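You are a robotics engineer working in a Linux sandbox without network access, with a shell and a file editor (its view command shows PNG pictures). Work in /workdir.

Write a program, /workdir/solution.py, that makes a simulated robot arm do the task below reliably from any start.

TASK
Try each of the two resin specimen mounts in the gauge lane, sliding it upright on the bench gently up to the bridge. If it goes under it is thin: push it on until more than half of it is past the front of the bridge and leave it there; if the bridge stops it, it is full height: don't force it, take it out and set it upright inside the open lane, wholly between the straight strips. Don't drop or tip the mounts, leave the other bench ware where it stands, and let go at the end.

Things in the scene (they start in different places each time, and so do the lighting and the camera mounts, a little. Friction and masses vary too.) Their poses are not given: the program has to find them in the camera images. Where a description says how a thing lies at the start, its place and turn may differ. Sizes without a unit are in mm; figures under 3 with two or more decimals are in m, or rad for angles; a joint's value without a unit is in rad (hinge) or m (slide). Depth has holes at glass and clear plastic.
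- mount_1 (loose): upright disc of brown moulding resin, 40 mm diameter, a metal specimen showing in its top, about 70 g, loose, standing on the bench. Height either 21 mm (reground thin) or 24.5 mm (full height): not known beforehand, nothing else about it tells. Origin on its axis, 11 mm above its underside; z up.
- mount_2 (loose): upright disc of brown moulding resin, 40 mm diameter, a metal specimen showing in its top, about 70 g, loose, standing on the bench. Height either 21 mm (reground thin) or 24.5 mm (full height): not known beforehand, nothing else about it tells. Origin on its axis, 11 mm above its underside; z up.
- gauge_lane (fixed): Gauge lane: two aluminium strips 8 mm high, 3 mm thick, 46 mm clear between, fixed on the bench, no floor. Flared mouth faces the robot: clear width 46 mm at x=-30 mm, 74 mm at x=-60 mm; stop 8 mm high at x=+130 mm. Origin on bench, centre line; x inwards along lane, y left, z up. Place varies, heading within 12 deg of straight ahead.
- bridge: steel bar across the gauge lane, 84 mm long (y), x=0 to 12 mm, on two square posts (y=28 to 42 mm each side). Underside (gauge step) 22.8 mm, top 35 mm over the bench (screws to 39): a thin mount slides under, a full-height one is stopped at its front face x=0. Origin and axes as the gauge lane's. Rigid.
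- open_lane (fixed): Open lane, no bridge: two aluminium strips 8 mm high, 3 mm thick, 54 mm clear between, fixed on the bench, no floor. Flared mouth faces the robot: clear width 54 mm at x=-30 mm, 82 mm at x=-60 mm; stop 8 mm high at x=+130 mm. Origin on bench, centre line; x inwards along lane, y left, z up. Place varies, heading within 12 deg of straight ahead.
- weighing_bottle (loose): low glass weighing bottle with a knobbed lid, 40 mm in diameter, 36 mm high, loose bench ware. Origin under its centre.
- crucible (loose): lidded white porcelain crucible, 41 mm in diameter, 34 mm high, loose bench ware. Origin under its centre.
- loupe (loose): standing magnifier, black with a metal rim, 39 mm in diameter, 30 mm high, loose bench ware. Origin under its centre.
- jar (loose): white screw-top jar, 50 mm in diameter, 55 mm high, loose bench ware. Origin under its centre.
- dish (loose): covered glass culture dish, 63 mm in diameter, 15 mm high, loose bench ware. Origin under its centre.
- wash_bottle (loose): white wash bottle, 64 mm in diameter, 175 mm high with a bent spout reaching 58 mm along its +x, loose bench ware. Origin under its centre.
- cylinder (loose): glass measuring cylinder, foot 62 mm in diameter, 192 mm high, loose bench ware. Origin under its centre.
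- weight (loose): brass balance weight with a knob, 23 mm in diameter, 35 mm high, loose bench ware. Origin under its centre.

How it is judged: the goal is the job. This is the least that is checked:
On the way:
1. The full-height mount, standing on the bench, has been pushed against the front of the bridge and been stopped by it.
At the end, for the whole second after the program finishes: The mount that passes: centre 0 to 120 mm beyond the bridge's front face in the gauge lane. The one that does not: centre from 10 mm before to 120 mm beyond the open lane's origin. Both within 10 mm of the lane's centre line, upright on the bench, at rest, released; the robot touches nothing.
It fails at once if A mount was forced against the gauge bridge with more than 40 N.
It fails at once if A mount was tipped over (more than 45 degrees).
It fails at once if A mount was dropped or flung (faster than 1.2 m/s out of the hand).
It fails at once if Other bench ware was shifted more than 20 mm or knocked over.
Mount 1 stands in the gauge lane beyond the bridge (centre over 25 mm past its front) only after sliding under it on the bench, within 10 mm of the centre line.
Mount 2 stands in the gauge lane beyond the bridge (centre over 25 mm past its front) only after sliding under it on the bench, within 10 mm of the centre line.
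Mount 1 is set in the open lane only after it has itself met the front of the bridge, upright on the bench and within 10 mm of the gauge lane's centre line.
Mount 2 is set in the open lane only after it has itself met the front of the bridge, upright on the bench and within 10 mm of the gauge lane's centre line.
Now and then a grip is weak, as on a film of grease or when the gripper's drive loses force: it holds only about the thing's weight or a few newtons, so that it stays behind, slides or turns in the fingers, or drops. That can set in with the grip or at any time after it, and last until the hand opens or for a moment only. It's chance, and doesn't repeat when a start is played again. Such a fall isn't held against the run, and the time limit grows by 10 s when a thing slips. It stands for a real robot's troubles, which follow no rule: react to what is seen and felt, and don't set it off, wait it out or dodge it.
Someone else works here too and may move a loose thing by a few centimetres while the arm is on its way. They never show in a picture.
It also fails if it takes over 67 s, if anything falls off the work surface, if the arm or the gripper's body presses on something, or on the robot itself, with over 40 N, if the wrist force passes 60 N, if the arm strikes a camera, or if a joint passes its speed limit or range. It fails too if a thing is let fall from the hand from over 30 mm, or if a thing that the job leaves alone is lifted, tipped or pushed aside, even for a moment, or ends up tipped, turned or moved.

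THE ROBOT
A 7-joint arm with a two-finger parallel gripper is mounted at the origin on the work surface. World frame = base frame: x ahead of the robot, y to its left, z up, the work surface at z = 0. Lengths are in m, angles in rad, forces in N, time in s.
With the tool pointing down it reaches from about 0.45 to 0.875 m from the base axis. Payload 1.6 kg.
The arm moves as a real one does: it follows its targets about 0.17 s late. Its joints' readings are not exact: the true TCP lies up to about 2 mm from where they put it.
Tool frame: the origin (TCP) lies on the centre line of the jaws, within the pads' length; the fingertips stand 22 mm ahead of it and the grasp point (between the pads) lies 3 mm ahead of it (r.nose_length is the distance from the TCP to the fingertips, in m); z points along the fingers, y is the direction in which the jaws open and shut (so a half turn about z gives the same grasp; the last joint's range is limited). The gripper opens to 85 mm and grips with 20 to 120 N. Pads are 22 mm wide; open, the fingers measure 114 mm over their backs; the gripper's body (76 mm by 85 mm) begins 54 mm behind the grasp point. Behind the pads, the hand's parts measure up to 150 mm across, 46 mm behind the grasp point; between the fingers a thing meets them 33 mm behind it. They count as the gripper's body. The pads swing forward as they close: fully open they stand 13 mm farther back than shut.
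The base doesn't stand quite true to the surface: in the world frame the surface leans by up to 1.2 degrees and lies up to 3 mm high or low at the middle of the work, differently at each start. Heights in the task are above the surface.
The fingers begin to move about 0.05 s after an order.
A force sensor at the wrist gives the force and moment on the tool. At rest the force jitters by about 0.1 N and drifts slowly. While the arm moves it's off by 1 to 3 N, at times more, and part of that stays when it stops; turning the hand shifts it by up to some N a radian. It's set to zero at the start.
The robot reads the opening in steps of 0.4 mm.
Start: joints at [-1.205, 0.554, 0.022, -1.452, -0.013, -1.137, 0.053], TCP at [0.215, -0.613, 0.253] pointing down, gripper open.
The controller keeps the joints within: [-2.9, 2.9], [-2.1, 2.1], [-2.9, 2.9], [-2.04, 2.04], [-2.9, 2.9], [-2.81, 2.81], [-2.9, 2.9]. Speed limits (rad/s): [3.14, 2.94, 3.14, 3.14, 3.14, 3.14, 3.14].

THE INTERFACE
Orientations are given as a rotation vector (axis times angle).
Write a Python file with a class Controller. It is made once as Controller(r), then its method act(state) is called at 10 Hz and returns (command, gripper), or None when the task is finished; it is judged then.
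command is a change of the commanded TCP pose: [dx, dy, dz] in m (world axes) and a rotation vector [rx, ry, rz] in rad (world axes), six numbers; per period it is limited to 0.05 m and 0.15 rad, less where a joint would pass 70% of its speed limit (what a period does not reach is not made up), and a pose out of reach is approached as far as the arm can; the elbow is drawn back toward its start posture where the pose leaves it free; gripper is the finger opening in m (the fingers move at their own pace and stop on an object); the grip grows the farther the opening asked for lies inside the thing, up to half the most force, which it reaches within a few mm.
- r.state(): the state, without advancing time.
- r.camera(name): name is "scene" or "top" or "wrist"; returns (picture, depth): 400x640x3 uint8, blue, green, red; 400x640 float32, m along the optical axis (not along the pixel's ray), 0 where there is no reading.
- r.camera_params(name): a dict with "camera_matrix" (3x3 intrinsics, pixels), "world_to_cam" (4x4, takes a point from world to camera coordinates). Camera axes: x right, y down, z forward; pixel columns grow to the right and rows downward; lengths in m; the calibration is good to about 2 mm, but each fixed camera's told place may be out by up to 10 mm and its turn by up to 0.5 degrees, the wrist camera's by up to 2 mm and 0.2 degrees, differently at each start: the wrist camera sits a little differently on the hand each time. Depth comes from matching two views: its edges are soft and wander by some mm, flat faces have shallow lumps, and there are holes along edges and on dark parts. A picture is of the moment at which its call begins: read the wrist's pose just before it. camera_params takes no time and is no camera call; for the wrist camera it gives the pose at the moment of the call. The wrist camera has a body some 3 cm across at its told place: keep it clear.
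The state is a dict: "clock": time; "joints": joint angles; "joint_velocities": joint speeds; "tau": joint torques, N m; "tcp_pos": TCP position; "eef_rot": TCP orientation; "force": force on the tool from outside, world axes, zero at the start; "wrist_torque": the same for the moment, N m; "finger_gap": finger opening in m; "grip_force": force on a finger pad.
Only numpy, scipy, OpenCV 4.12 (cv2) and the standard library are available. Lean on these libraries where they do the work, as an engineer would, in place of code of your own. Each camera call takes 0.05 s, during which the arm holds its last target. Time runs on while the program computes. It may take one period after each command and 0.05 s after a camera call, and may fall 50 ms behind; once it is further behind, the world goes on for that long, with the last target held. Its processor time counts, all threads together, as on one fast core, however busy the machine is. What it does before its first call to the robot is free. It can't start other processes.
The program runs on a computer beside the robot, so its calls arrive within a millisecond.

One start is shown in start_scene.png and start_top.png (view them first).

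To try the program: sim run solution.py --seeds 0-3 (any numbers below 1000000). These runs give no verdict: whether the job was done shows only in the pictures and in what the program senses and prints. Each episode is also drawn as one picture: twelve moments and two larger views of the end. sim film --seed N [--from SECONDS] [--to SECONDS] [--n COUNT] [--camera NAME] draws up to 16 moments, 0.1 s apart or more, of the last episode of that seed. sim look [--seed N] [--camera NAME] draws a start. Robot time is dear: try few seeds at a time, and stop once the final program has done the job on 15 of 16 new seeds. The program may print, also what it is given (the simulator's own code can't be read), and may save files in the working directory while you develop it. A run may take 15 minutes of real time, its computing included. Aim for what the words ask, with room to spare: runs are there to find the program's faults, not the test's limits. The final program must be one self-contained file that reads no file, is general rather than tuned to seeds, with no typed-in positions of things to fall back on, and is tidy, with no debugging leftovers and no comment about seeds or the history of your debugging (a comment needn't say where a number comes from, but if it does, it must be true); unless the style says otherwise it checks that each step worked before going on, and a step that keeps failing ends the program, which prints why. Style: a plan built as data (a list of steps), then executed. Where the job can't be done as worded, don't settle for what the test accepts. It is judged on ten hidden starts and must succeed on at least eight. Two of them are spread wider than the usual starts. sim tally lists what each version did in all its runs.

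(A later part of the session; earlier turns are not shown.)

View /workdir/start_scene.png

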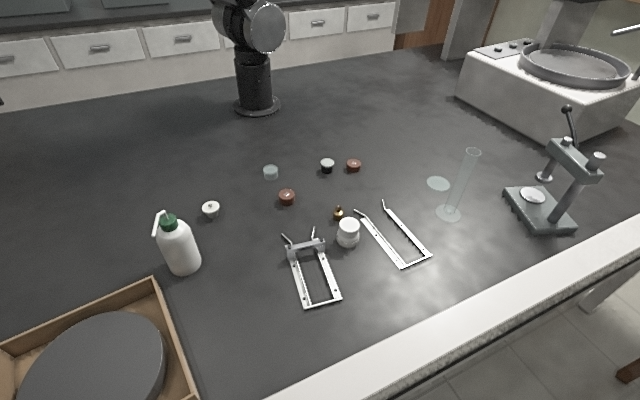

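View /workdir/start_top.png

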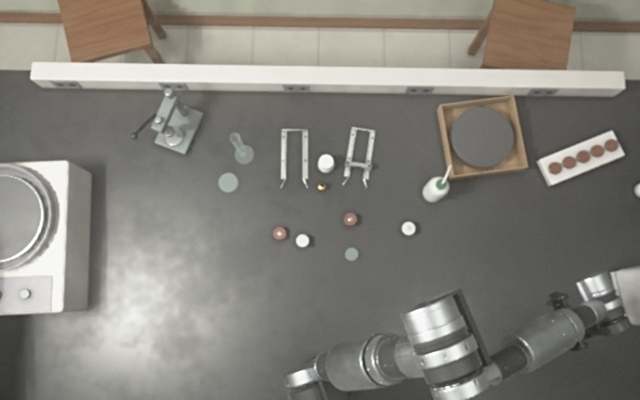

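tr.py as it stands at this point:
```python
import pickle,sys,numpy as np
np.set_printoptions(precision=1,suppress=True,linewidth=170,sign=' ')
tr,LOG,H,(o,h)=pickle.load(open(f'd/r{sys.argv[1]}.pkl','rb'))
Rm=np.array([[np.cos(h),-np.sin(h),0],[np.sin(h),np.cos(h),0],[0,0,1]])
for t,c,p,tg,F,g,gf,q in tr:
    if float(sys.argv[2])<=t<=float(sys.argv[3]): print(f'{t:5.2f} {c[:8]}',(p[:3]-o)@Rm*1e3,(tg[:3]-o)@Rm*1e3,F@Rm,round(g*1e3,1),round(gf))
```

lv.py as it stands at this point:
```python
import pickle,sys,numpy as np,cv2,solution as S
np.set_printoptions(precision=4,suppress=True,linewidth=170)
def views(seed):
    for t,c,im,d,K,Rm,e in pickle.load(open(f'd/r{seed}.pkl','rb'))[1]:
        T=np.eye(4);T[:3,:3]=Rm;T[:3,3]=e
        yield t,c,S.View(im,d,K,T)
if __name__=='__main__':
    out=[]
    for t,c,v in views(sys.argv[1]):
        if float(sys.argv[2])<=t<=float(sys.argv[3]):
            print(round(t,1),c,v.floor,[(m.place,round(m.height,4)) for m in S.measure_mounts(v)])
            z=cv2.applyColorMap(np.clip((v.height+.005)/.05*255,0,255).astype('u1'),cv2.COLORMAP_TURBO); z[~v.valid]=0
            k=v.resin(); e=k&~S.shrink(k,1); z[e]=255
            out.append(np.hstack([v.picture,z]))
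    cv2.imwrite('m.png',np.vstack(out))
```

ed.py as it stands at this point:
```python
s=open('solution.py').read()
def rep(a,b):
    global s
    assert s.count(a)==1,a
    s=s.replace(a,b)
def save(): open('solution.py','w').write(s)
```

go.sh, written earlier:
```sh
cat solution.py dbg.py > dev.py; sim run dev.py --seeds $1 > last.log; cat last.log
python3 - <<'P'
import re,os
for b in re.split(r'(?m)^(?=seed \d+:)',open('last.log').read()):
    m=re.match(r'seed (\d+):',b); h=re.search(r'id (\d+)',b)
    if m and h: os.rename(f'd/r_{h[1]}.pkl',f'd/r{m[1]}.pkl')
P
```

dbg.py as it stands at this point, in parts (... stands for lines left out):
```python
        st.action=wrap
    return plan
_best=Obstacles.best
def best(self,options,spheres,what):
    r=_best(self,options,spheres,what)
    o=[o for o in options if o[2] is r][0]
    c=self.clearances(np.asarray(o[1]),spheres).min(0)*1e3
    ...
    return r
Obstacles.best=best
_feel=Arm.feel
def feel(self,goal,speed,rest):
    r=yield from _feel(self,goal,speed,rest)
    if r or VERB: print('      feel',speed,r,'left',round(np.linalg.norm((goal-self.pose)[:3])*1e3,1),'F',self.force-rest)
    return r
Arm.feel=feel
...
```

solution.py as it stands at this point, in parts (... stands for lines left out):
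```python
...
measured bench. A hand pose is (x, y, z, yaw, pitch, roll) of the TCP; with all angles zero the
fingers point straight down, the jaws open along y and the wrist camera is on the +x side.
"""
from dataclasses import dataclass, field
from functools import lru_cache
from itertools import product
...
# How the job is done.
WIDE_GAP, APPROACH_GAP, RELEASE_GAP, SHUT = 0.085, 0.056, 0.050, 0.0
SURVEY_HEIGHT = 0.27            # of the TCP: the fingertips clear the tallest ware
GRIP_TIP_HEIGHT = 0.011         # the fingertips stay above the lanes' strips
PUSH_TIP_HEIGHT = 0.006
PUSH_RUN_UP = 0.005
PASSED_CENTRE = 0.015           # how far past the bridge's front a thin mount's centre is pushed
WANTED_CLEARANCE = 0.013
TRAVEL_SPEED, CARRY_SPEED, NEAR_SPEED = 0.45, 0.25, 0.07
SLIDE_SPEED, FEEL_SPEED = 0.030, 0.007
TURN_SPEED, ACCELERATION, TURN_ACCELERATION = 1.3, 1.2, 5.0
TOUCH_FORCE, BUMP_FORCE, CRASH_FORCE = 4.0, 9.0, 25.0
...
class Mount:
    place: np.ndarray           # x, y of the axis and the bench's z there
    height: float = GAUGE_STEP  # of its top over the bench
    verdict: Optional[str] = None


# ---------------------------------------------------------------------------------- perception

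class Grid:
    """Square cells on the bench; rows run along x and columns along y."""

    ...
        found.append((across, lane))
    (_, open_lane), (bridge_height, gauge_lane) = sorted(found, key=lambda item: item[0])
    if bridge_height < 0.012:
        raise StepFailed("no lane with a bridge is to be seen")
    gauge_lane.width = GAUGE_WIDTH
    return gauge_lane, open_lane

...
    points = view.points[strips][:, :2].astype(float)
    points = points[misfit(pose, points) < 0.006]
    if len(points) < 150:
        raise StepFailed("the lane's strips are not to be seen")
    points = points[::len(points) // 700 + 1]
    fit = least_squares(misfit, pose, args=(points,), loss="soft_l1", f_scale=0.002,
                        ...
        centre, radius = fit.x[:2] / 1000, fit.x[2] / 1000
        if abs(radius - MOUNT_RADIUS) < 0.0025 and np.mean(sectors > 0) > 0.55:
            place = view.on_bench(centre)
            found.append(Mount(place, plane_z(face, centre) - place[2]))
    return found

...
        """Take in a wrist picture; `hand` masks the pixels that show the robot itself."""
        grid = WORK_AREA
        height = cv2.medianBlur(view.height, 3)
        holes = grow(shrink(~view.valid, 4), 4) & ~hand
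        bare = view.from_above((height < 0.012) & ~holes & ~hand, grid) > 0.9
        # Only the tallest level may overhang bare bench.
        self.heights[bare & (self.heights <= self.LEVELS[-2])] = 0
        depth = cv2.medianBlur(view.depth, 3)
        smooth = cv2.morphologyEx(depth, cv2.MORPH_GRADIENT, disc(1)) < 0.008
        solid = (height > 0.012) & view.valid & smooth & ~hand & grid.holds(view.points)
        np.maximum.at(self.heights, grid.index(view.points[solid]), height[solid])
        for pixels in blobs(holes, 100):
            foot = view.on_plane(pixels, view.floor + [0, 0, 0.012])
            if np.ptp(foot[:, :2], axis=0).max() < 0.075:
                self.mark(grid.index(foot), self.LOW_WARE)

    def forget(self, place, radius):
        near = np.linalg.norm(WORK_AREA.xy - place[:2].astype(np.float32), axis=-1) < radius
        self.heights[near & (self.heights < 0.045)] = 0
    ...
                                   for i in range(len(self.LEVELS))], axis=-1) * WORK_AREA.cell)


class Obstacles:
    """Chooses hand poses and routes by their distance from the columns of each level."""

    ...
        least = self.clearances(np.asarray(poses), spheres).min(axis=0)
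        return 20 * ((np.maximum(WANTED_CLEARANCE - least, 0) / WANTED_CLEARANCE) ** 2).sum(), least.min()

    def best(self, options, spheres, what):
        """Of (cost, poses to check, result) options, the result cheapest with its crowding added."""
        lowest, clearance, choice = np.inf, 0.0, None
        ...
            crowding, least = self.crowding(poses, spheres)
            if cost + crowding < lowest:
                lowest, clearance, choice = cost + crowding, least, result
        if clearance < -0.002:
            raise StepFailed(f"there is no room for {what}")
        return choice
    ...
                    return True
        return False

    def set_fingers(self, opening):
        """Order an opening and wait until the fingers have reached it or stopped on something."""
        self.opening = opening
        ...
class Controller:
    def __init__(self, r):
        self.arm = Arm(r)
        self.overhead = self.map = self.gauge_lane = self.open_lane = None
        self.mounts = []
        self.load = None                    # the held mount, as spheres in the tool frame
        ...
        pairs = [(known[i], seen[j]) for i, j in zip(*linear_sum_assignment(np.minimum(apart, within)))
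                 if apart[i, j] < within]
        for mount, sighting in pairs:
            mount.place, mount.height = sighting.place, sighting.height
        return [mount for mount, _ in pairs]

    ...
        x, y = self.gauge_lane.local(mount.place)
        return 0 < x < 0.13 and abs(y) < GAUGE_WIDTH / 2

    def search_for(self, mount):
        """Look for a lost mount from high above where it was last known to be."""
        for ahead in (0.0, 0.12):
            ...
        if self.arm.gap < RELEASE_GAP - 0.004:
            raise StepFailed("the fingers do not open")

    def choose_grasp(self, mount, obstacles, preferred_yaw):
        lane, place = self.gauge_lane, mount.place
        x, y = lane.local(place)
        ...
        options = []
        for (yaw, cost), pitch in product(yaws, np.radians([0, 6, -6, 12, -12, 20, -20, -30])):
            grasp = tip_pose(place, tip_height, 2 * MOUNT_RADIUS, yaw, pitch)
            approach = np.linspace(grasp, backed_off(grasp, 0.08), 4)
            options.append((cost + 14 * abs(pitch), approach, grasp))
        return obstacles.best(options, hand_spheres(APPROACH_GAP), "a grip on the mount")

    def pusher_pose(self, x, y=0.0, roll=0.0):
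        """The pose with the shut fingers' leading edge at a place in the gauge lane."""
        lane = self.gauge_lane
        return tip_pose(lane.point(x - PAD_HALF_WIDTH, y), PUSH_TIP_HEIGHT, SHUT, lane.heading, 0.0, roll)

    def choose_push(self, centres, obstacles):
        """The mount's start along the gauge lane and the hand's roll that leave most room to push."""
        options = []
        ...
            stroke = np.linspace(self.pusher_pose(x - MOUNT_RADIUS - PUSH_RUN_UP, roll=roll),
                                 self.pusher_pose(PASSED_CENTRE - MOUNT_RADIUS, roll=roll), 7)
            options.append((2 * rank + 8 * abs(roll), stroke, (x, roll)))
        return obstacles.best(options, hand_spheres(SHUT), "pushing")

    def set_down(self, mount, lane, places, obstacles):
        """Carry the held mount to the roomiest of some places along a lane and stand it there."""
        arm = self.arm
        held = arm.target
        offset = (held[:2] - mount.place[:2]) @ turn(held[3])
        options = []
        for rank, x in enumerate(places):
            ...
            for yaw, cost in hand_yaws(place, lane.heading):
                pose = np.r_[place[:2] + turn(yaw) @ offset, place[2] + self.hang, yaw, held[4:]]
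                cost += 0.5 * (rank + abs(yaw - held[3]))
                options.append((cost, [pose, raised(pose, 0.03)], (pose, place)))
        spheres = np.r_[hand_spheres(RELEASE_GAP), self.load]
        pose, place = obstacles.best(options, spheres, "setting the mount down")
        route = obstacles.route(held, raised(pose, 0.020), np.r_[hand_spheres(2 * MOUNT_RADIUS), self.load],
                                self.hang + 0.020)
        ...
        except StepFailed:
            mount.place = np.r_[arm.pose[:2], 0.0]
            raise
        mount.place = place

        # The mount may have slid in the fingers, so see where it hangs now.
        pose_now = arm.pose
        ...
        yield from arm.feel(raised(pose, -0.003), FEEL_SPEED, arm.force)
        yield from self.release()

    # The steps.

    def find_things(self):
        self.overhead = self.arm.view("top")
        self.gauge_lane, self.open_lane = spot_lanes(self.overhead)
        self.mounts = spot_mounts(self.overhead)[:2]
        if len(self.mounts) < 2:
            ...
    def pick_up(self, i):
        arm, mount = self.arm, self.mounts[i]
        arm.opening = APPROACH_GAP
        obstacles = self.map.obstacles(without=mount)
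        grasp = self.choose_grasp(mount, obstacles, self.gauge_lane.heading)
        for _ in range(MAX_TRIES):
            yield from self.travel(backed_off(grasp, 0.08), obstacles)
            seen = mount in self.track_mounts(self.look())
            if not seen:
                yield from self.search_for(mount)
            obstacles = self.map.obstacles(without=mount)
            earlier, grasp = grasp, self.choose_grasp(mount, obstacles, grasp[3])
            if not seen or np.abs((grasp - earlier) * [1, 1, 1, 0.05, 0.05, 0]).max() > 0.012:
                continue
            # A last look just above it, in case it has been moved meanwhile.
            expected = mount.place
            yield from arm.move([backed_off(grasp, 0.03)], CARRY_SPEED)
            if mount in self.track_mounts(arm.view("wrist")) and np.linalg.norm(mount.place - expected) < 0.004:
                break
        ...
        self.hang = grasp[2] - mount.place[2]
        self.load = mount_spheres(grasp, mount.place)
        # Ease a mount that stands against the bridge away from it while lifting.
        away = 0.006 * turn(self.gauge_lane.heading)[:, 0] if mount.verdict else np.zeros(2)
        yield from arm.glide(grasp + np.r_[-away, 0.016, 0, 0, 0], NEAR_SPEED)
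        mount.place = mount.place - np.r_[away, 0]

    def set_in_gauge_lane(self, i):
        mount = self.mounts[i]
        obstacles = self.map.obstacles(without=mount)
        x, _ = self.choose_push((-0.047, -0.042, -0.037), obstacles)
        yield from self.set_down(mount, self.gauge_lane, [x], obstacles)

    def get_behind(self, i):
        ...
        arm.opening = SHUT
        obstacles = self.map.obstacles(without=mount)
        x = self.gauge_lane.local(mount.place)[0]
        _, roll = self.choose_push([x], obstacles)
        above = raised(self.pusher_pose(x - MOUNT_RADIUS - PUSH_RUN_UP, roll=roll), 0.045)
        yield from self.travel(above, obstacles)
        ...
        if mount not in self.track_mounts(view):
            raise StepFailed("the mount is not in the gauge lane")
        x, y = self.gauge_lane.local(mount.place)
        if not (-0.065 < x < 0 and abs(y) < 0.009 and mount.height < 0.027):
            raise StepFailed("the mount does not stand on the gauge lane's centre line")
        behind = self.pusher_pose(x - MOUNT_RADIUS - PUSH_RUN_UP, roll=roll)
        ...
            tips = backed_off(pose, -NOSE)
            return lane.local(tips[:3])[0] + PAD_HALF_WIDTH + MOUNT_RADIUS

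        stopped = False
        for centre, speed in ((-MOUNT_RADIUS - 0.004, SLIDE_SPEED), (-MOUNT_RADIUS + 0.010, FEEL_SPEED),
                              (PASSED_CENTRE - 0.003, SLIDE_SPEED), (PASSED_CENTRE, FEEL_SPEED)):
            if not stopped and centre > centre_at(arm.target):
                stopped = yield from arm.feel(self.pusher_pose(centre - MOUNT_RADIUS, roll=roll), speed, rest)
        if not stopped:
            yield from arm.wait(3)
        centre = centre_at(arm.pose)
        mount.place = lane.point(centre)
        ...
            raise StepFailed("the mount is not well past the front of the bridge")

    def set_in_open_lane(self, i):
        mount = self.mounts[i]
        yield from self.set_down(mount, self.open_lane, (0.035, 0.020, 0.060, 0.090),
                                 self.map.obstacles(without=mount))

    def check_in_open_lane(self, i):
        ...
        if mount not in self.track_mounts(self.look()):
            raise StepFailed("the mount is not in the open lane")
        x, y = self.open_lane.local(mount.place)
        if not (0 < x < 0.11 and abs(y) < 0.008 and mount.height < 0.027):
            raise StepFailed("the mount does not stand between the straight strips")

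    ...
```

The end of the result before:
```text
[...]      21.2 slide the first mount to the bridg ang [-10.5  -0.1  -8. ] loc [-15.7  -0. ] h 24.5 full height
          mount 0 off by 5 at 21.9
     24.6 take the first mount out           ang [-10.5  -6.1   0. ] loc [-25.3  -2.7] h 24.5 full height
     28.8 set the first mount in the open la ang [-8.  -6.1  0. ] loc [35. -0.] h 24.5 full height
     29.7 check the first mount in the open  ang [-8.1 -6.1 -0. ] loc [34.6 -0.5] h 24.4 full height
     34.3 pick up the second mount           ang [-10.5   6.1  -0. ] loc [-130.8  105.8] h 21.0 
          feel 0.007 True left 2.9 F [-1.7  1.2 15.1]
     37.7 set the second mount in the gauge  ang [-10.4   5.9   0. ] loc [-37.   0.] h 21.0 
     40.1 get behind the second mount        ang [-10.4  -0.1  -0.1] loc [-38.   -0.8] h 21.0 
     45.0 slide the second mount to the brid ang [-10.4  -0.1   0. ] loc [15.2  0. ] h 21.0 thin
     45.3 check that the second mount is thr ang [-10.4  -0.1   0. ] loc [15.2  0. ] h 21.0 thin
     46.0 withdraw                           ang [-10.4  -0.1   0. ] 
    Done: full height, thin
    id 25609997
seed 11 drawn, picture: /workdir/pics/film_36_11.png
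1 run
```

```bash
cd /workdir; python3 tr.py 11 7.2 9.6; echo;python3 tr.py 11 14.1 15.8; echo;  python3 tr.py 11 27 29; python3 lv.py 11 14 17.5; cat > mp.py <<'E'
import pickle,sys,cv2,numpy as np
o=[]
for s in sys.argv[1:]:
    H=pickle.load(open(f'd/r{s}.pkl','rb'))[2]
    lev=np.digitize(H,[.012,.028,.041,.058,.137])
    o.append(cv2.resize(np.array([(0,0,0),(255,100,0),(0,200,0),(0,255,255),(0,100,255),(255,255,255)],'u1')[lev][::-1,::-1],None,fx=1.5,fy=1.5,interpolation=0))
while len(o)%2:o.append(o[0]*0)
cv2.imwrite('m1.png',np.vstack([np.hstack(o[i:i+2]) for i in range(0,len(o),2)]))
E
python3 mp.py 11 19 15 16
```

View /workdir/m1.png

View /workdir/m.png

```text
 7.29 pick up  [  -7.  -117.5   33. ] [  -6.7 -117.    32. ] [ 1.1  1.1  5.6] 39.3 13
 7.39 pick up  [  -6.4 -117.6   33.2] [  -6.7 -117.    32. ] [ 0.1  1.7  9.4] 38.1 46
 7.49 pick up  [  -6.2 -117.7   33.4] [  -6.7 -117.    32. ] [ 0.6  1.   6.4] 37.3 59
 7.59 pick up  [  -6.2 -117.6   33.3] [  -6.7 -117.    32. ] [ 1.3  1.   6.1] 37.3 60
 7.69 pick up  [  -6.5 -117.4   33.1] [  -6.7 -117.    37. ] [ 2.1  1.2  0.5] 39.7 2
 7.79 pick up  [  -7.3 -117.5   34.6] [  -6.7 -117.    42.9] [ 2.6  1.1 -0.1] 39.7 2
 7.89 pick up  [  -7.2 -117.5   39.5] [  -6.7 -117.    48. ] [ 1.   0.8 -0.2] 39.7 1
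 7.99 set the  [  -6.5 -117.5   45.5] [  -6.7 -117.    50. ] [ 1.9  1.2  0.6] 37.3 0
 8.09 set the  [  -6.1 -117.4   49.5] [  -6.7 -117.    52. ] [ 1.8  1.1  0.5] 21.2 0
 8.19 set the  [  -6.3 -117.4   51.6] [  -6.7 -117.    52. ] [ 2.1  0.9  0.1] 5.0 0
 8.29 set the  [  -6.4 -117.4   52.5] [  -6.7 -117.    52. ] [ 2.3  0.6  0.3] 0.0 0
 8.39 set the  [  -6.7 -117.5   52.8] [  -6.7 -117.    56. ] [ 1.8  0.5  0.1] 0.0 0
 8.49 set the  [  -7.2 -117.5   55.2] [  -6.7 -117.    68.1] [ 2.5  0.9 -0.9] 0.0 0
 8.59 set the  [  -7.3 -117.5   63.2] [  -6.7 -117.    84.3] [ 1.3  0.6 -0.8] 0.0 0
 8.69 set the  [  -6.6 -117.5   76.8] [  -6.7 -117.    96.4] [ 2.2  1.8  0.4] 0.0 0
 8.79 set the  [  -5.7 -117.3   90.6] [  -6.7 -117.   100.5] [ 2.1  0.2  1.6] 0.0 0
 8.89 set the  [  -5.4 -117.3   98.7] [  -6.7 -117.   100.5] [ 1.9  0.7  1.3] 0.0 0
 8.99 set the  [  -6.  -117.4  101. ] [  -6.7 -117.   100.5] [ 1.9  0.6  0.4] 0.0 0
 9.09 set the  [  -6.5 -117.5  101.1] [  -6.7 -117.   100.5] [ 1.7  0.8  0.3] 0.0 0
 9.19 pick up  [  -6.8 -117.5  101.3] [  -6.4 -117.2  106.2] [ 2.1  0.5  0.4] 5.8 0
 9.29 pick up  [  -7.  -117.7  103.7] [  -6.1 -117.4  112. ] [ 2.   1.2 -0.3] 20.8 0
 9.39 pick up  [  -6.3 -117.9  108.8] [  -6.1 -117.4  112. ] [ 1.9  1.5 -0.3] 35.8 0
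 9.49 pick up  [  -5.7 -117.9  112.1] [  -6.1 -117.4  112. ] [ 2.   1.2 -0.1] 50.8 0
 9.59 pick up  [  -5.8 -117.8  112.8] [  -6.1 -117.4  112. ] [ 1.7  1.   0. ] 55.8 0

14.14 set the  [-47.7  -3.3  50.3] [-48.6  -2.2  40.6] [ 1.5  0.9 -0.7] 37.3 60
14.24 set the  [-47.4  -2.6  45.3] [-48.6  -2.2  35.3] [ 2.3  1.4 -0.2] 37.3 60
14.34 set the  [-48.4  -2.1  39.5] [-48.6  -2.2  35.3] [ 1.5  1.6 -1.5] 37.3 60
14.44 set the  [-48.8  -2.4  36.5] [-48.6  -2.2  35.3] [ 1.6  1.  -0.8] 37.3 60
14.54 set the  [-48.5  -2.5  36.2] [-48.6  -2.2  35.3] [ 2.1  0.5 -0.5] 37.3 60
14.64 set the  [-48.4  -2.6  36.1] [-48.6  -2.2  34.7] [ 2.1  1.  -0.3] 37.3 60
14.74 set the  [-48.2  -2.6  36.1] [-48.6  -2.2  34. ] [ 1.8  1.2 -0.2] 37.3 60
14.84 set the  [-48.2  -2.6  35.7] [-48.6  -2.2  33.4] [ 1.9  1.5  0.1] 37.3 60
14.94 set the  [-48.3  -2.6  34.9] [-48.6  -2.2  32.8] [ 2.   1.1  0. ] 37.3 60
15.04 set the  [-48.4  -2.6  34.1] [-48.6  -2.2  32.2] [ 1.8  0.8 -0.6] 37.3 60
15.14 set the  [-48.4  -2.6  33.4] [-48.6  -2.2  31.5] [ 1.9  0.9 -0.2] 37.3 60
15.24 set the  [-48.4  -2.7  33.3] [-48.6  -2.2  30.9] [-0.1  2.2 13.2] 37.3 61
15.34 set the  [-48.3  -2.7  33.2] [-48.6  -2.2  30.9] [-1.   1.9 19.1] 37.3 62
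15.44 set the  [-48.   -2.6  32.8] [-48.6  -2.2  30.9] [ 2.5  0.9  0.7] 43.5 0
15.54 set the  [-48.3  -2.6  31.9] [-48.6  -2.2  30.9] [ 1.8  1.2  0.1] 50.0 0
15.64 get behi [-48.4  -2.6  31.7] [-48.6  -2.2  35.2] [ 2.4  1.2  0.2] 50.0 0
15.74 get behi [-49.5  -2.7  33.3] [-48.6  -2.2  48.2] [ 2.2  0.5 -0.3] 50.0 0

27.14 set the  [  74.5 -231.    53.6] [  74.1 -233.3   53.1] [ 1.5  1.  -0.4] 38.9 19
27.24 set the  [  74.4 -232.4   53.4] [  74.1 -233.3   49.1] [ 1.7  0.8 -0.4] 38.9 19
27.34 set the  [  74.9 -233.6   52.6] [  74.1 -233.3   44.4] [ 1.4  1.  -0.4] 38.9 19
27.44 set the  [  74.9 -233.9   48.9] [  74.1 -233.3   39.7] [ 1.1  1.6 -0.5] 38.9 19
27.54 set the  [  74.5 -233.8   43.7] [  74.1 -233.3   35.7] [ 1.3  0.7 -1. ] 38.9 19
27.64 set the  [  74.1 -233.7   39. ] [  74.1 -233.3   35.7] [ 1.3 -0.1 -0.4] 38.9 19
27.74 set the  [  73.9 -233.7   36.8] [  74.1 -233.3   35.7] [ 1.1  1.  -0.6] 38.9 19
27.84 set the  [  74.2 -233.8   36.6] [  74.1 -233.3   35.7] [ 1.2  0.8 -0.4] 38.9 19
27.94 set the  [  74.2 -233.8   36.4] [  74.1 -233.3   35. ] [ 1.4  1.2 -0.6] 38.9 19
28.04 set the  [  74.3 -233.8   36.2] [  74.1 -233.3   34.4] [ 1.2  1.1 -0.3] 38.9 19
28.14 set the  [  74.5 -233.8   36. ] [  74.1 -233.3   33.8] [ 1.3  1.2  0.1] 38.9 19
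28.24 set the  [  74.4 -233.8   35.4] [  74.1 -233.3   33.2] [ 1.2  1.  -0.1] 38.9 19
28.34 set the  [  74.4 -233.7   34.6] [  74.1 -233.3   32.5] [ 1.2  1.3 -0.3] 38.9 19
28.44 set the  [  74.3 -233.8   33.8] [  74.1 -233.3   31.9] [ 1.2  1.4 -0.7] 38.9 19
28.54 set the  [  74.4 -233.9   33.3] [  74.1 -233.3   31.3] [ 0.6  1.8  2.5] 38.9 19
28.64 set the  [  74.5 -233.9   32.8] [  74.1 -233.3   30.7] [ 0.7  1.4  2.1] 38.9 19
28.74 set the  [  74.4 -233.8   32. ] [  74.1 -233.3   30.7] [ 1.5  1.3  0.5] 45.0 0
28.84 set the  [  74.2 -233.7   31.5] [  74.1 -233.3   30.7] [ 1.3  1.   0.8] 50.0 0
28.94 check th [  74.1 -233.8   31.4] [  73.5 -233.3   35.6] [ 1.5  1.   0.4] 50.0 0
16.8 wrist [-0.0026 -0.0004  0.0007] [(array([ 0.4985,  0.0361, -0.0006]), np.float64(0.0245)), (array([ 0.4362,  0.1566, -0.0005]), np.float64(0.0209))]
```

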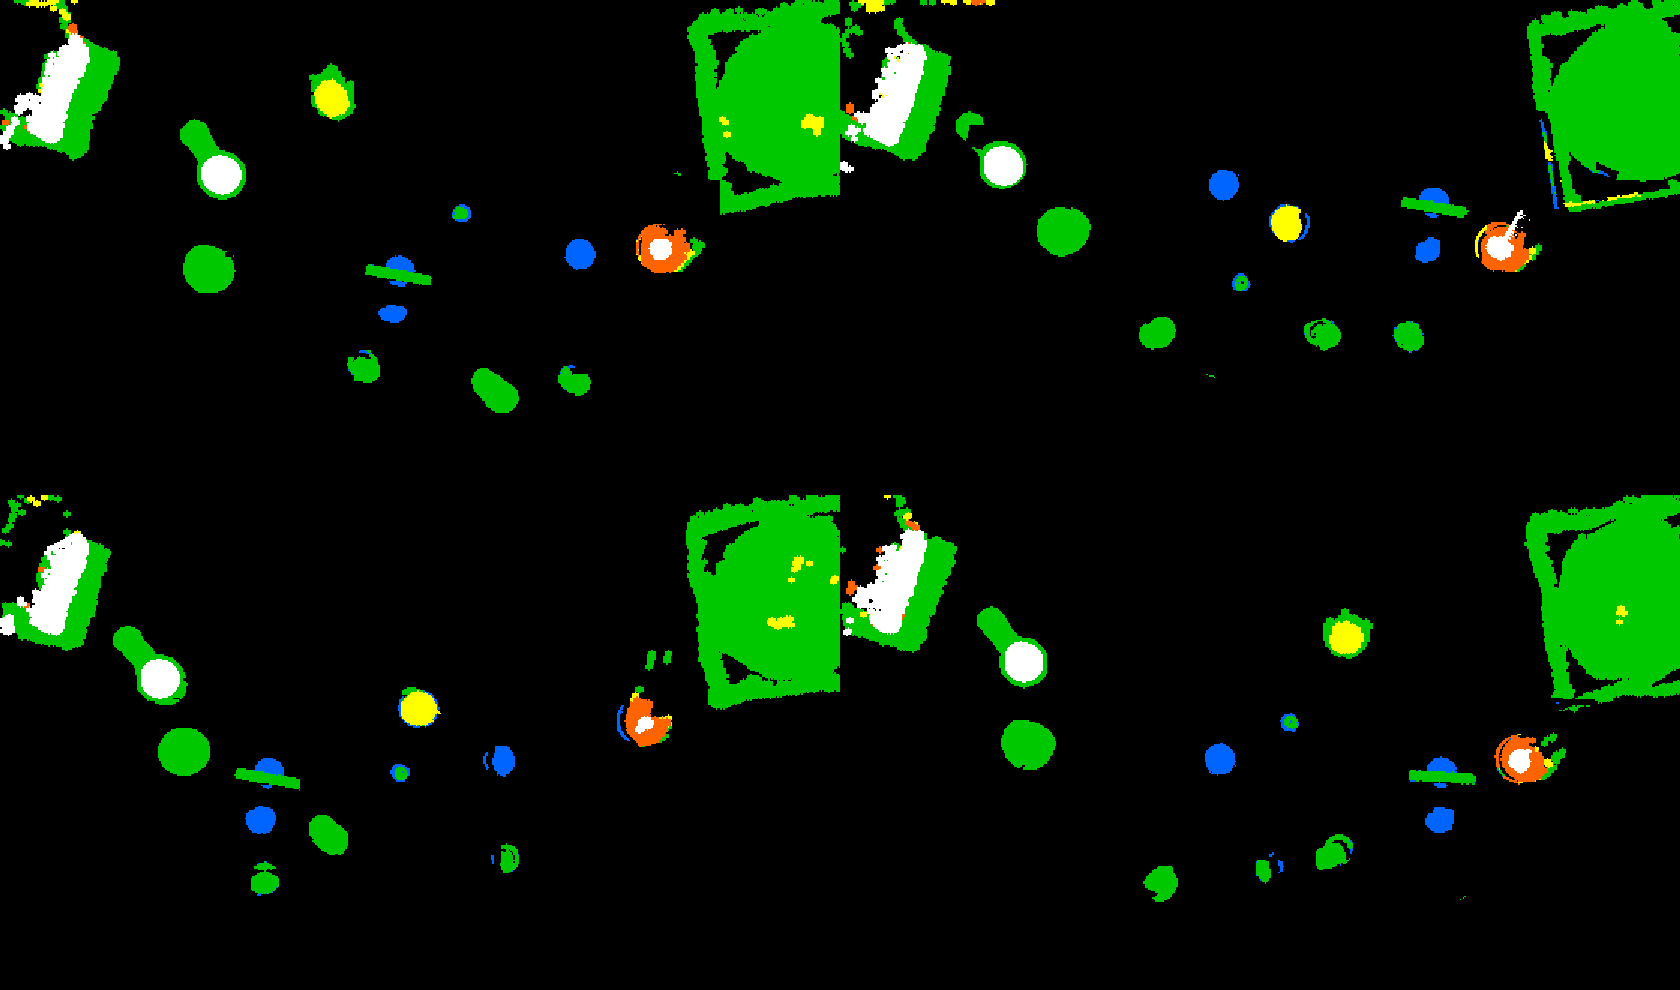

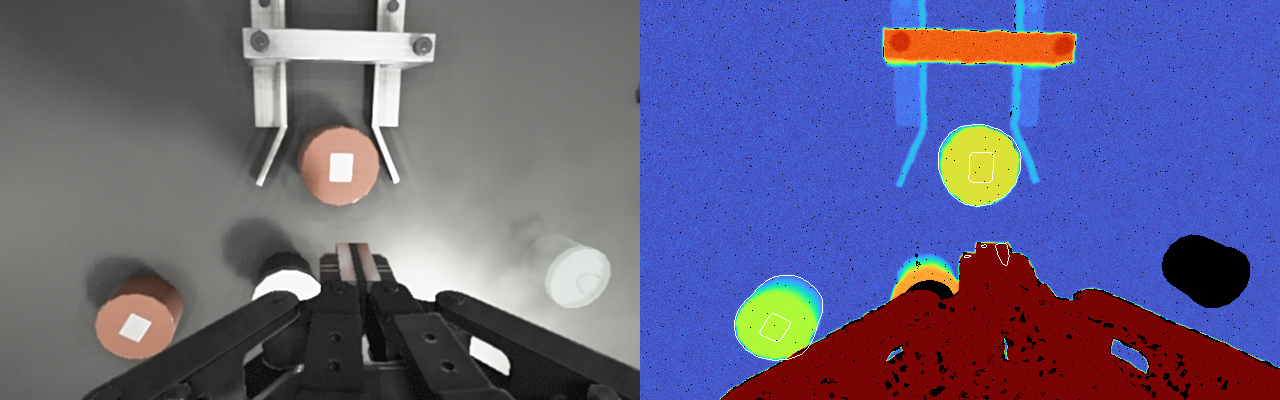

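```bash
cd /workdir; python3 - <<'E'
from ed import *
import ed
def between(a,b,new):
    i=ed.s.index(a); j=ed.s.index(b,i); ed.s=ed.s[:i]+new+ed.s[j:]
between("        holes = grow(shrink(~view.valid, 4), 4) & ~hand","        depth = cv2.medianBlur",
"""        bare = view.from_above((height < 0.0035) & view.valid & ~hand, grid) > 0.7
        # Only the tallest level may overhang bare bench.
        self.heights[shrink(grow(bare, 2), 2) & (self.heights <= self.LEVELS[-2])] = 0
""")
between("        for pixels in blobs(holes, 100):","    def forget(",
"""        for pixels in blobs(grow(shrink(~view.valid, 4), 4) & ~hand, 100):
            foot = view.on_plane(pixels, view.floor + [0, 0, 0.012])
            cells = grid.index(foot)
            if np.ptp(foot[:, :2], axis=0).max() < 0.075 and np.mean(self.heights[cells] > 0) < 0.5:
                self.mark(cells, self.LOW_WARE)     # glass that is not on the map yet

""")
between("    def forget(","class Obstacles",
'''    def remove(self, mount):
        """Take the mount that is being handled off the map."""
        near = np.linalg.norm(WORK_AREA.xy - np.float32(mount.place[:2]), axis=-1) < MOUNT_RADIUS + 0.007
        self.heights[near & (self.heights < 0.045)] = 0

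    def obstacles(self, ignored_lane=None):
        """The present obstacles, if need be without a lane's bridge and what lies beyond it."""
        level = np.digitize(self.heights, np.r_[0.012, self.LEVELS[:-1] + 0.002]) - 1
        if ignored_lane is not None:
            inside = (np.abs(ignored_lane.local(WORK_AREA.xy) - [0.06, 0]) < [0.074, 0.046]).all(axis=-1)
            level[inside & (self.heights < 0.045)] = -1
        distances = [cv2.distanceTransform((level != i).astype(np.uint8), cv2.DIST_L2, 5)
                     for i in range(len(self.LEVELS))]
        return Obstacles(np.stack(distances, axis=-1) * WORK_AREA.cell)


''')
rep("def best(self, options, spheres, what):","def best(self, options, spheres, what, insist=True):")
rep("if clearance < -0.002:","if insist and clearance < -0.002:")
rep("    verdict: Optional[str] = None\n","    tilt: float = 0.0\n    verdict: Optional[str] = None\n")
rep("plane_z(face, centre) - place[2]))","plane_z(face, centre) - place[2], np.arctan(np.hypot(*face[:2]))))")
rep("mount.place, mount.height = sighting.place, sighting.height","mount.place, mount.height, mount.tilt = sighting.place, sighting.height, sighting.tilt")
rep("abs(y) < 0.009 and mount.height < 0.027","abs(y) < 0.009 and mount.upright")
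rep("abs(y) < 0.008 and mount.height < 0.027","abs(y) < 0.008 and mount.upright")
rep("    verdict: Optional[str] = None\n","""    verdict: Optional[str] = None

    @property
    def upright(self):
        return self.height < 0.027 and self.tilt < 0.1
""")
between("    def feel(self","    def set_fingers",
'''    def feel(self, goal, speed, rest, lean=False):
        """Go steadily towards a pose; stop and return True if something resists.

        `rest` is the force with nothing touched. With `lean` the hand keeps up its light
        pressure for a period, and goes on if the resistance does not last.
        """
        start = self.target
        length = np.linalg.norm((goal - start)[:3]) + 1e-9
        direction = (goal - start)[:3] / length
        for waypoint in np.linspace(start, goal, int(np.ceil(length / speed / PERIOD)) + 1)[1:]:
            yield from self.aim(waypoint)
            if (rest - self.force) @ direction > TOUCH_FORCE:
                if not lean:
                    yield from self.aim(np.r_[self.pose[:3], waypoint[3:]])
                    return True
                yield from self.wait(1)
                if (rest - self.force) @ direction > TOUCH_FORCE:
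                    return True
        return False

''')
rep("SLIDE_SPEED, FEEL_SPEED = 0.030, 0.007","SLIDE_SPEED, FEEL_SPEED, LANDING_SPEED = 0.030, 0.007, 0.005")
between("    def choose_grasp(","    def pusher_pose",
'''    def choose_grasp(self, mount, obstacles, preferred_yaw, insist=True):
        lane, place = self.gauge_lane, mount.place
        yaws = hand_yaws(place, preferred_yaw)
        if self.is_at_bridge(mount):
            # Between the strips the jaws shut across the lane and on its centre line.
            place = np.r_[lane.point(lane.local(place)[0])[:2], place[2]]
            yaws = [(lane.heading + askew, 8 * abs(askew)) for askew in np.radians([0, 8, -8, 16, -16])]
        tip_height = max(GRIP_TIP_HEIGHT, mount.height - 0.014)
        options = []
        for (yaw, cost), pitch in product(yaws, np.radians([0, 6, -6, 12, -12, 20, -20, -30])):
            grasp = tip_pose(place, tip_height, 2 * MOUNT_RADIUS, yaw, pitch)
            approach = np.linspace(grasp, backed_off(grasp, HOVER), 5)
            options.append((cost + 14 * abs(pitch), approach, grasp))
        return obstacles.best(options, hand_spheres(APPROACH_GAP), "a grip on the mount", insist)

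''')
rep("    def search_for(",'''    def is_at_bridge(self, mount):
        x, y = self.gauge_lane.local(mount.place)
        return -0.032 < x < 0 and abs(y) < 0.008

    def obstacles_around(self, mount):
        self.map.remove(mount)
        return self.map.obstacles()

    def search_for(''')
rep("GRIP_TIP_HEIGHT =","HOVER, LAST_LOOK = 0.08, 0.02   # how far the hand stands back from a grip while it looks\nGRIP_TIP_HEIGHT =")
rep("backed_off(grasp, 0.08)","backed_off(grasp, HOVER)")
rep("backed_off(grasp, 0.03)","backed_off(grasp, LAST_LOOK)")
rep("self.choose_grasp(mount, obstacles, self.gauge_lane.heading)","self.choose_grasp(mount, obstacles, self.gauge_lane.heading, insist=False)")
rep("def choose_push(self, centres, obstacles):","def choose_push(self, centres):")
rep('return obstacles.best(options, hand_spheres(SHUT), "pushing")','return self.map.obstacles(self.gauge_lane).best(options, hand_spheres(SHUT), "pushing")')
rep("self.choose_push([x], obstacles)","self.choose_push([x])")
rep("""        obstacles = self.map.obstacles(without=mount)
        x, _ = self.choose_push((-0.047, -0.042, -0.037), obstacles)
        yield from self.set_down(mount, self.gauge_lane, [x], obstacles)
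""","""        x, _ = self.choose_push((-0.047, -0.042, -0.037))
        yield from self.set_down(mount, self.gauge_lane, [x])
""")
rep("""        mount = self.mounts[i]
        yield from self.set_down(mount, self.open_lane, (0.035, 0.020, 0.060, 0.090),
                                 self.map.obstacles(without=mount))
""","""        yield from self.set_down(self.mounts[i], self.open_lane, (0.035, 0.020, 0.060, 0.090))
""")
ed.s=ed.s.replace("self.map.obstacles(without=mount)","self.obstacles_around(mount)")
rep("def set_down(self, mount, lane, places, obstacles):","def set_down(self, mount, lane, places):")
rep("        held = arm.target\n","        held, obstacles = arm.target, self.map.obstacles()\n")
rep("(pose, place)))","(pose, x)))")
rep("pose, place = obstacles.best(","pose, x = obstacles.best(")
between("        mount.place = place\n","    # The steps.",
'''        mount.place = lane.point(x)
        yield from self.land(mount, lane, x, pose)

    def land(self, mount, lane, x, pose):
        """Lower the held mount onto a place in a lane and let go; `pose` is the planned hand pose."""
        arm = self.arm
        now, view = arm.pose, arm.view("wrist")
        with suppress(StepFailed):          # if the hand hides the strips, the survey will do
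            mount.place = measure_lane(view, lane, slack=0.006).point(x)
        # The mount may have slid or turned in the fingers, so see how it hangs now.
        doubt = 0.010
        for seen in measure_mounts(view):
            if np.linalg.norm(seen.place[:2] - mount.place[:2]) < 0.02:
                pose[:2] = now[:2] + mount.place[:2] - seen.place[:2]
                pose[2] = max(now[2] - (seen.height - mount.height), pose[2] - 0.001)
                doubt = 0.001 + MOUNT_RADIUS * np.sin(seen.tilt)
        yield from arm.move([np.r_[pose[:2], arm.target[2], pose[3:]], raised(pose, doubt)],
                            NEAR_SPEED, BUMP_FORCE)
        yield from arm.feel(raised(pose, -0.0025), LANDING_SPEED, arm.force)
        yield from self.release()

''')
rep("from dataclasses","from contextlib import suppress\nfrom dataclasses")
rep("if mount.verdict else np.zeros(2)","if self.is_at_bridge(mount) else np.zeros(2)")
rep("""        stopped = False
""","""        self.map.remove(mount)
        stopped = False
""")
between("            if not stopped and centre > centre_at","        if not stopped:\n",
"""            if stopped or centre <= centre_at(arm.target):
                continue
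            goal = self.pusher_pose(centre - MOUNT_RADIUS, roll=roll)
            if speed == FEEL_SPEED or (yield from arm.feel(goal, speed, rest)):
                stopped = yield from arm.feel(goal, FEEL_SPEED, rest, lean=True)
""")
rep("""    def find_things(self):
""","""    def find_things(self):
        yield from self.arm.move([self.home], TRAVEL_SPEED)     # out of the overhead camera's way
""")
rep("""to be seen")
        yield from self.arm.wait(1)
""","""to be seen")
""")
rep("        self.overhead = self.map =","        self.home = self.arm.target\n        self.overhead = self.map =")
save()
E
sed -i 's/def best(self,options,spheres,what):/def best(self,options,spheres,what,insist=True):/; s/_best(self,options,spheres,what)/_best(self,options,spheres,what,insist)/; s/def feel(self,goal,speed,rest):/def feel(self,goal,speed,rest,lean=False):/; s/_feel(self,goal,speed,rest)/_feel(self,goal,speed,rest,lean)/; s/if r or VERB/if (r and lean) or VERB/' dbg.py
cat >> dbg.py <<'E'
    def withdraw(s):
        yield from super().withdraw()
        a=s.overhead; b=s.arm.view('top')
    def survey(s):
        yield from super().survey()
        if SWAP: s.mounts.reverse()
SWAP=False
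E
bash go.sh 19; sed -i 's/^SWAP=False/SWAP=True/' dbg.py; bash go.sh 22-23;  sed -i 's/^SWAP=True/SWAP=False/' dbg.py; python3 mp.py 19 22 23
```

View /workdir/m1.png

```text
seed 19: ran (53.36 s, 0.51 s of it while the program computed)
  peaks (forces smoothed over 0.04 s; joint_speed as a share of its limit): {'wrist_N': 20.1, 'joint_speed': 0.51}
  printed:
      0.3 find the lanes and mounts          ang [-70.6   0.1  -0. ] 
          mount 0 off by 6 at 3.7
      3.7 survey the bench                   ang [-0.1 -0.  -0. ] 
      7.5 pick up the first mount            ang [-9.8  6.1 -0. ] loc [-236.4  254.1] h 24.5 
     11.9 set the first mount in the gauge l ang [35.3  5.9 -0. ] loc [-46.5  -0.9] h 24.5 
     14.7 get behind the first mount         ang [-9.9 -0.  -8. ] loc [-46.6  -0.8] h 24.5 
          feel 0.007 True left 7.0 F [-7.1  2.6  7.4]
     17.9 slide the first mount to the bridg ang [-9.9 -0.  -8. ] loc [-17.  -0.] h 24.5 full height
          tight a grip on the mount [ 8.   8.4 12.1  8.2 25.8  4.4]
     21.5 take the first mount out           ang [-17.7 -29.5  -0. ] loc [-25.   -0.6] h 24.5 full height
    set the first mount in the open lane: the mount slipped out of the fingers
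          mount 0 off by 15 at 23.5
          tight a grip on the mount [12.4 12.4  7.6  3.  20.2  9.3]
          tight a grip on the mount [13.2  6.  11.8  3.8 21.4 69.4]
     27.0 take the first mount out           ang [-17.8 -19.6   0.1] loc [-24.9   0.8] h 24.5 full height
     31.5 set the first mount in the open la ang [  1.2 -19.5  -0. ] loc [35.6  0.6] h 24.5 full height
     32.3 check the first mount in the open  ang [  1.2 -19.5  -0. ] loc [36.3  0.4] h 24.5 full height
          mount 1 off by 8 at 34.3
     36.7 pick up the second mount           ang [20.2 12.6  0.1] loc [-382.9  430. ] h 21.0 
     41.9 set the second mount in the gauge  ang [20.3 12.4  0.1] loc [-46.5  -1.2] h 21.0 
     45.6 get behind the second mount        ang [-9.8  0.5 -8. ] loc [-46.1  -0.4] h 21.0 
     50.9 slide the second mount to the brid ang [-9.8  0.5 -7.9] loc [15.3 -0. ] h 21.0 thin
     51.2 check that the second mount is thr ang [-9.9  0.5 -8. ] loc [15.3 -0. ] h 21.0 thin
     52.0 withdraw                           ang [-9.8  0.5 -7.9] 
    Done: full height, thin
    id 16893977
seed 19 drawn, picture: /workdir/pics/film_37_19.png
1 run
seed 22: ran (43.94 s, 0.24 s of it while the program computed)
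  peaks (forces smoothed over 0.04 s; joint_speed as a share of its limit): {'wrist_N': 19.13, 'joint_speed': 0.37}
  printed:
      0.3 find the lanes and mounts          ang [-70.6   0.1   0. ] 
          mount 1 off by 4 at 4.0
      4.1 survey the bench                   ang [-0.1 -0.1 -0. ] 
      8.3 pick up the first mount            ang [79.2  6.   0.1] loc [-186.6  326.3] h 21.0 
     12.6 set the first mount in the gauge l ang [ 4.2  5.9 -0. ] loc [-44.6   0.7] h 21.0 
     15.0 get behind the first mount         ang [ 3.9 -0.1  0. ] loc [-46.8  -0.8] h 21.0 
     20.3 slide the first mount to the bridg ang [ 4.1 -0.1  0.1] loc [15. -0.] h 21.0 thin
     20.6 check that the first mount is thro ang [ 4.  -0.1 -0. ] loc [15. -0.] h 21.0 thin
     24.6 pick up the second mount           ang [-26.1   0.1  -0. ] loc [-146.   185.2] h 24.6 
     28.1 set the second mount in the gauge  ang [ 4.  -0.1  0. ] loc [-46.4  -0.4] h 24.6 
     30.4 get behind the second mount        ang [ 4.  -0.1  0. ] loc [-47.1  -0.9] h 24.6 
          feel 0.007 True left 7.2 F [-6.6 -0.2  5.5]
     33.4 slide the second mount to the brid ang [ 4.  -0.1  0. ] loc [-17.2   0. ] h 24.6 full height
     36.9 take the second mount out          ang [  4.1 -12.2   0. ] loc [-25.7  -0.7] h 24.6 full height
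     41.0 set the second mount in the open l ang [  8.4 -12.1  -0. ] loc [36.2 -0.2] h 24.6 full height
     41.8 check the second mount in the open ang [  8.4 -12.1  -0. ] loc [36.3 -0.9] h 24.5 full height
     42.6 withdraw                           ang [  8.4 -12.1  -0. ] 
    Done: thin, full height
    id 7810873
seed 23: ran (46.29 s, 0.19 s of it while the program computed)
  peaks (forces smoothed over 0.04 s; joint_speed as a share of its limit): {'wrist_N': 22.92, 'joint_speed': 0.36}; upsets: ['mount_1 was moved 27 mm at 2.0 s']
  printed:
      0.3 find the lanes and mounts          ang [-70.6   0.1   0. ] 
          mount 1 off by 28 at 3.9
      4.0 survey the bench                   ang [-0.1 -0.1 -0. ] 
      7.9 pick up the first mount            ang [-8.5  0.  -0. ] loc [  -2.  -100.7] h 20.9 
     11.2 set the first mount in the gauge l ang [-8.5 -0.1 -0. ] loc [-44.9   1.6] h 20.9 
     13.6 get behind the first mount         ang [-8.5 -0.1 -0. ] loc [-46.9  -0.7] h 20.9 
     18.9 slide the first mount to the bridg ang [-8.6 -0.1  0. ] loc [15.2 -0. ] h 20.9 thin
     19.2 check that the first mount is thro ang [-8.6 -0.1  0. ] loc [15.2 -0. ] h 20.9 thin
     22.9 pick up the second mount           ang [-8.5  0.  -0.1] loc [-28.1  87.6] h 24.4 
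     25.8 set the second mount in the gauge  ang [-8.5 -0.1 -0. ] loc [-45.9  -0.1] h 24.4 
     28.1 get behind the second mount        ang [-8.6 -0.1 -0. ] loc [-46.6  -0.8] h 24.5 
          feel 0.007 True left 6.9 F [-7.7  1.6  7.1]
     31.3 slide the second mount to the brid ang [-8.6 -0.1  0. ] loc [-16.9  -0. ] h 24.5 full height
    take the second mount out: the mount slipped out of the fingers
     39.4 take the second mount out          ang [-8.7 -6.1  0.1] loc [-25.6   0.4] h 24.5 full height
     43.4 set the second mount in the open l ang [-6.2 -6.1 -0. ] loc [36.6  0.8] h 24.5 full height
     44.2 check the second mount in the open ang [-6.2 -6.1  0. ] loc [35.2  0.2] h 24.4 full height
     45.0 withdraw                           ang [-6.2 -6.1  0. ] 
    Done: thin, full height
    id 37957130
seed 22 drawn, picture: /workdir/pics/film_39_22.png
seed 23 drawn, picture: /workdir/pics/film_39_23.png
2 run
```

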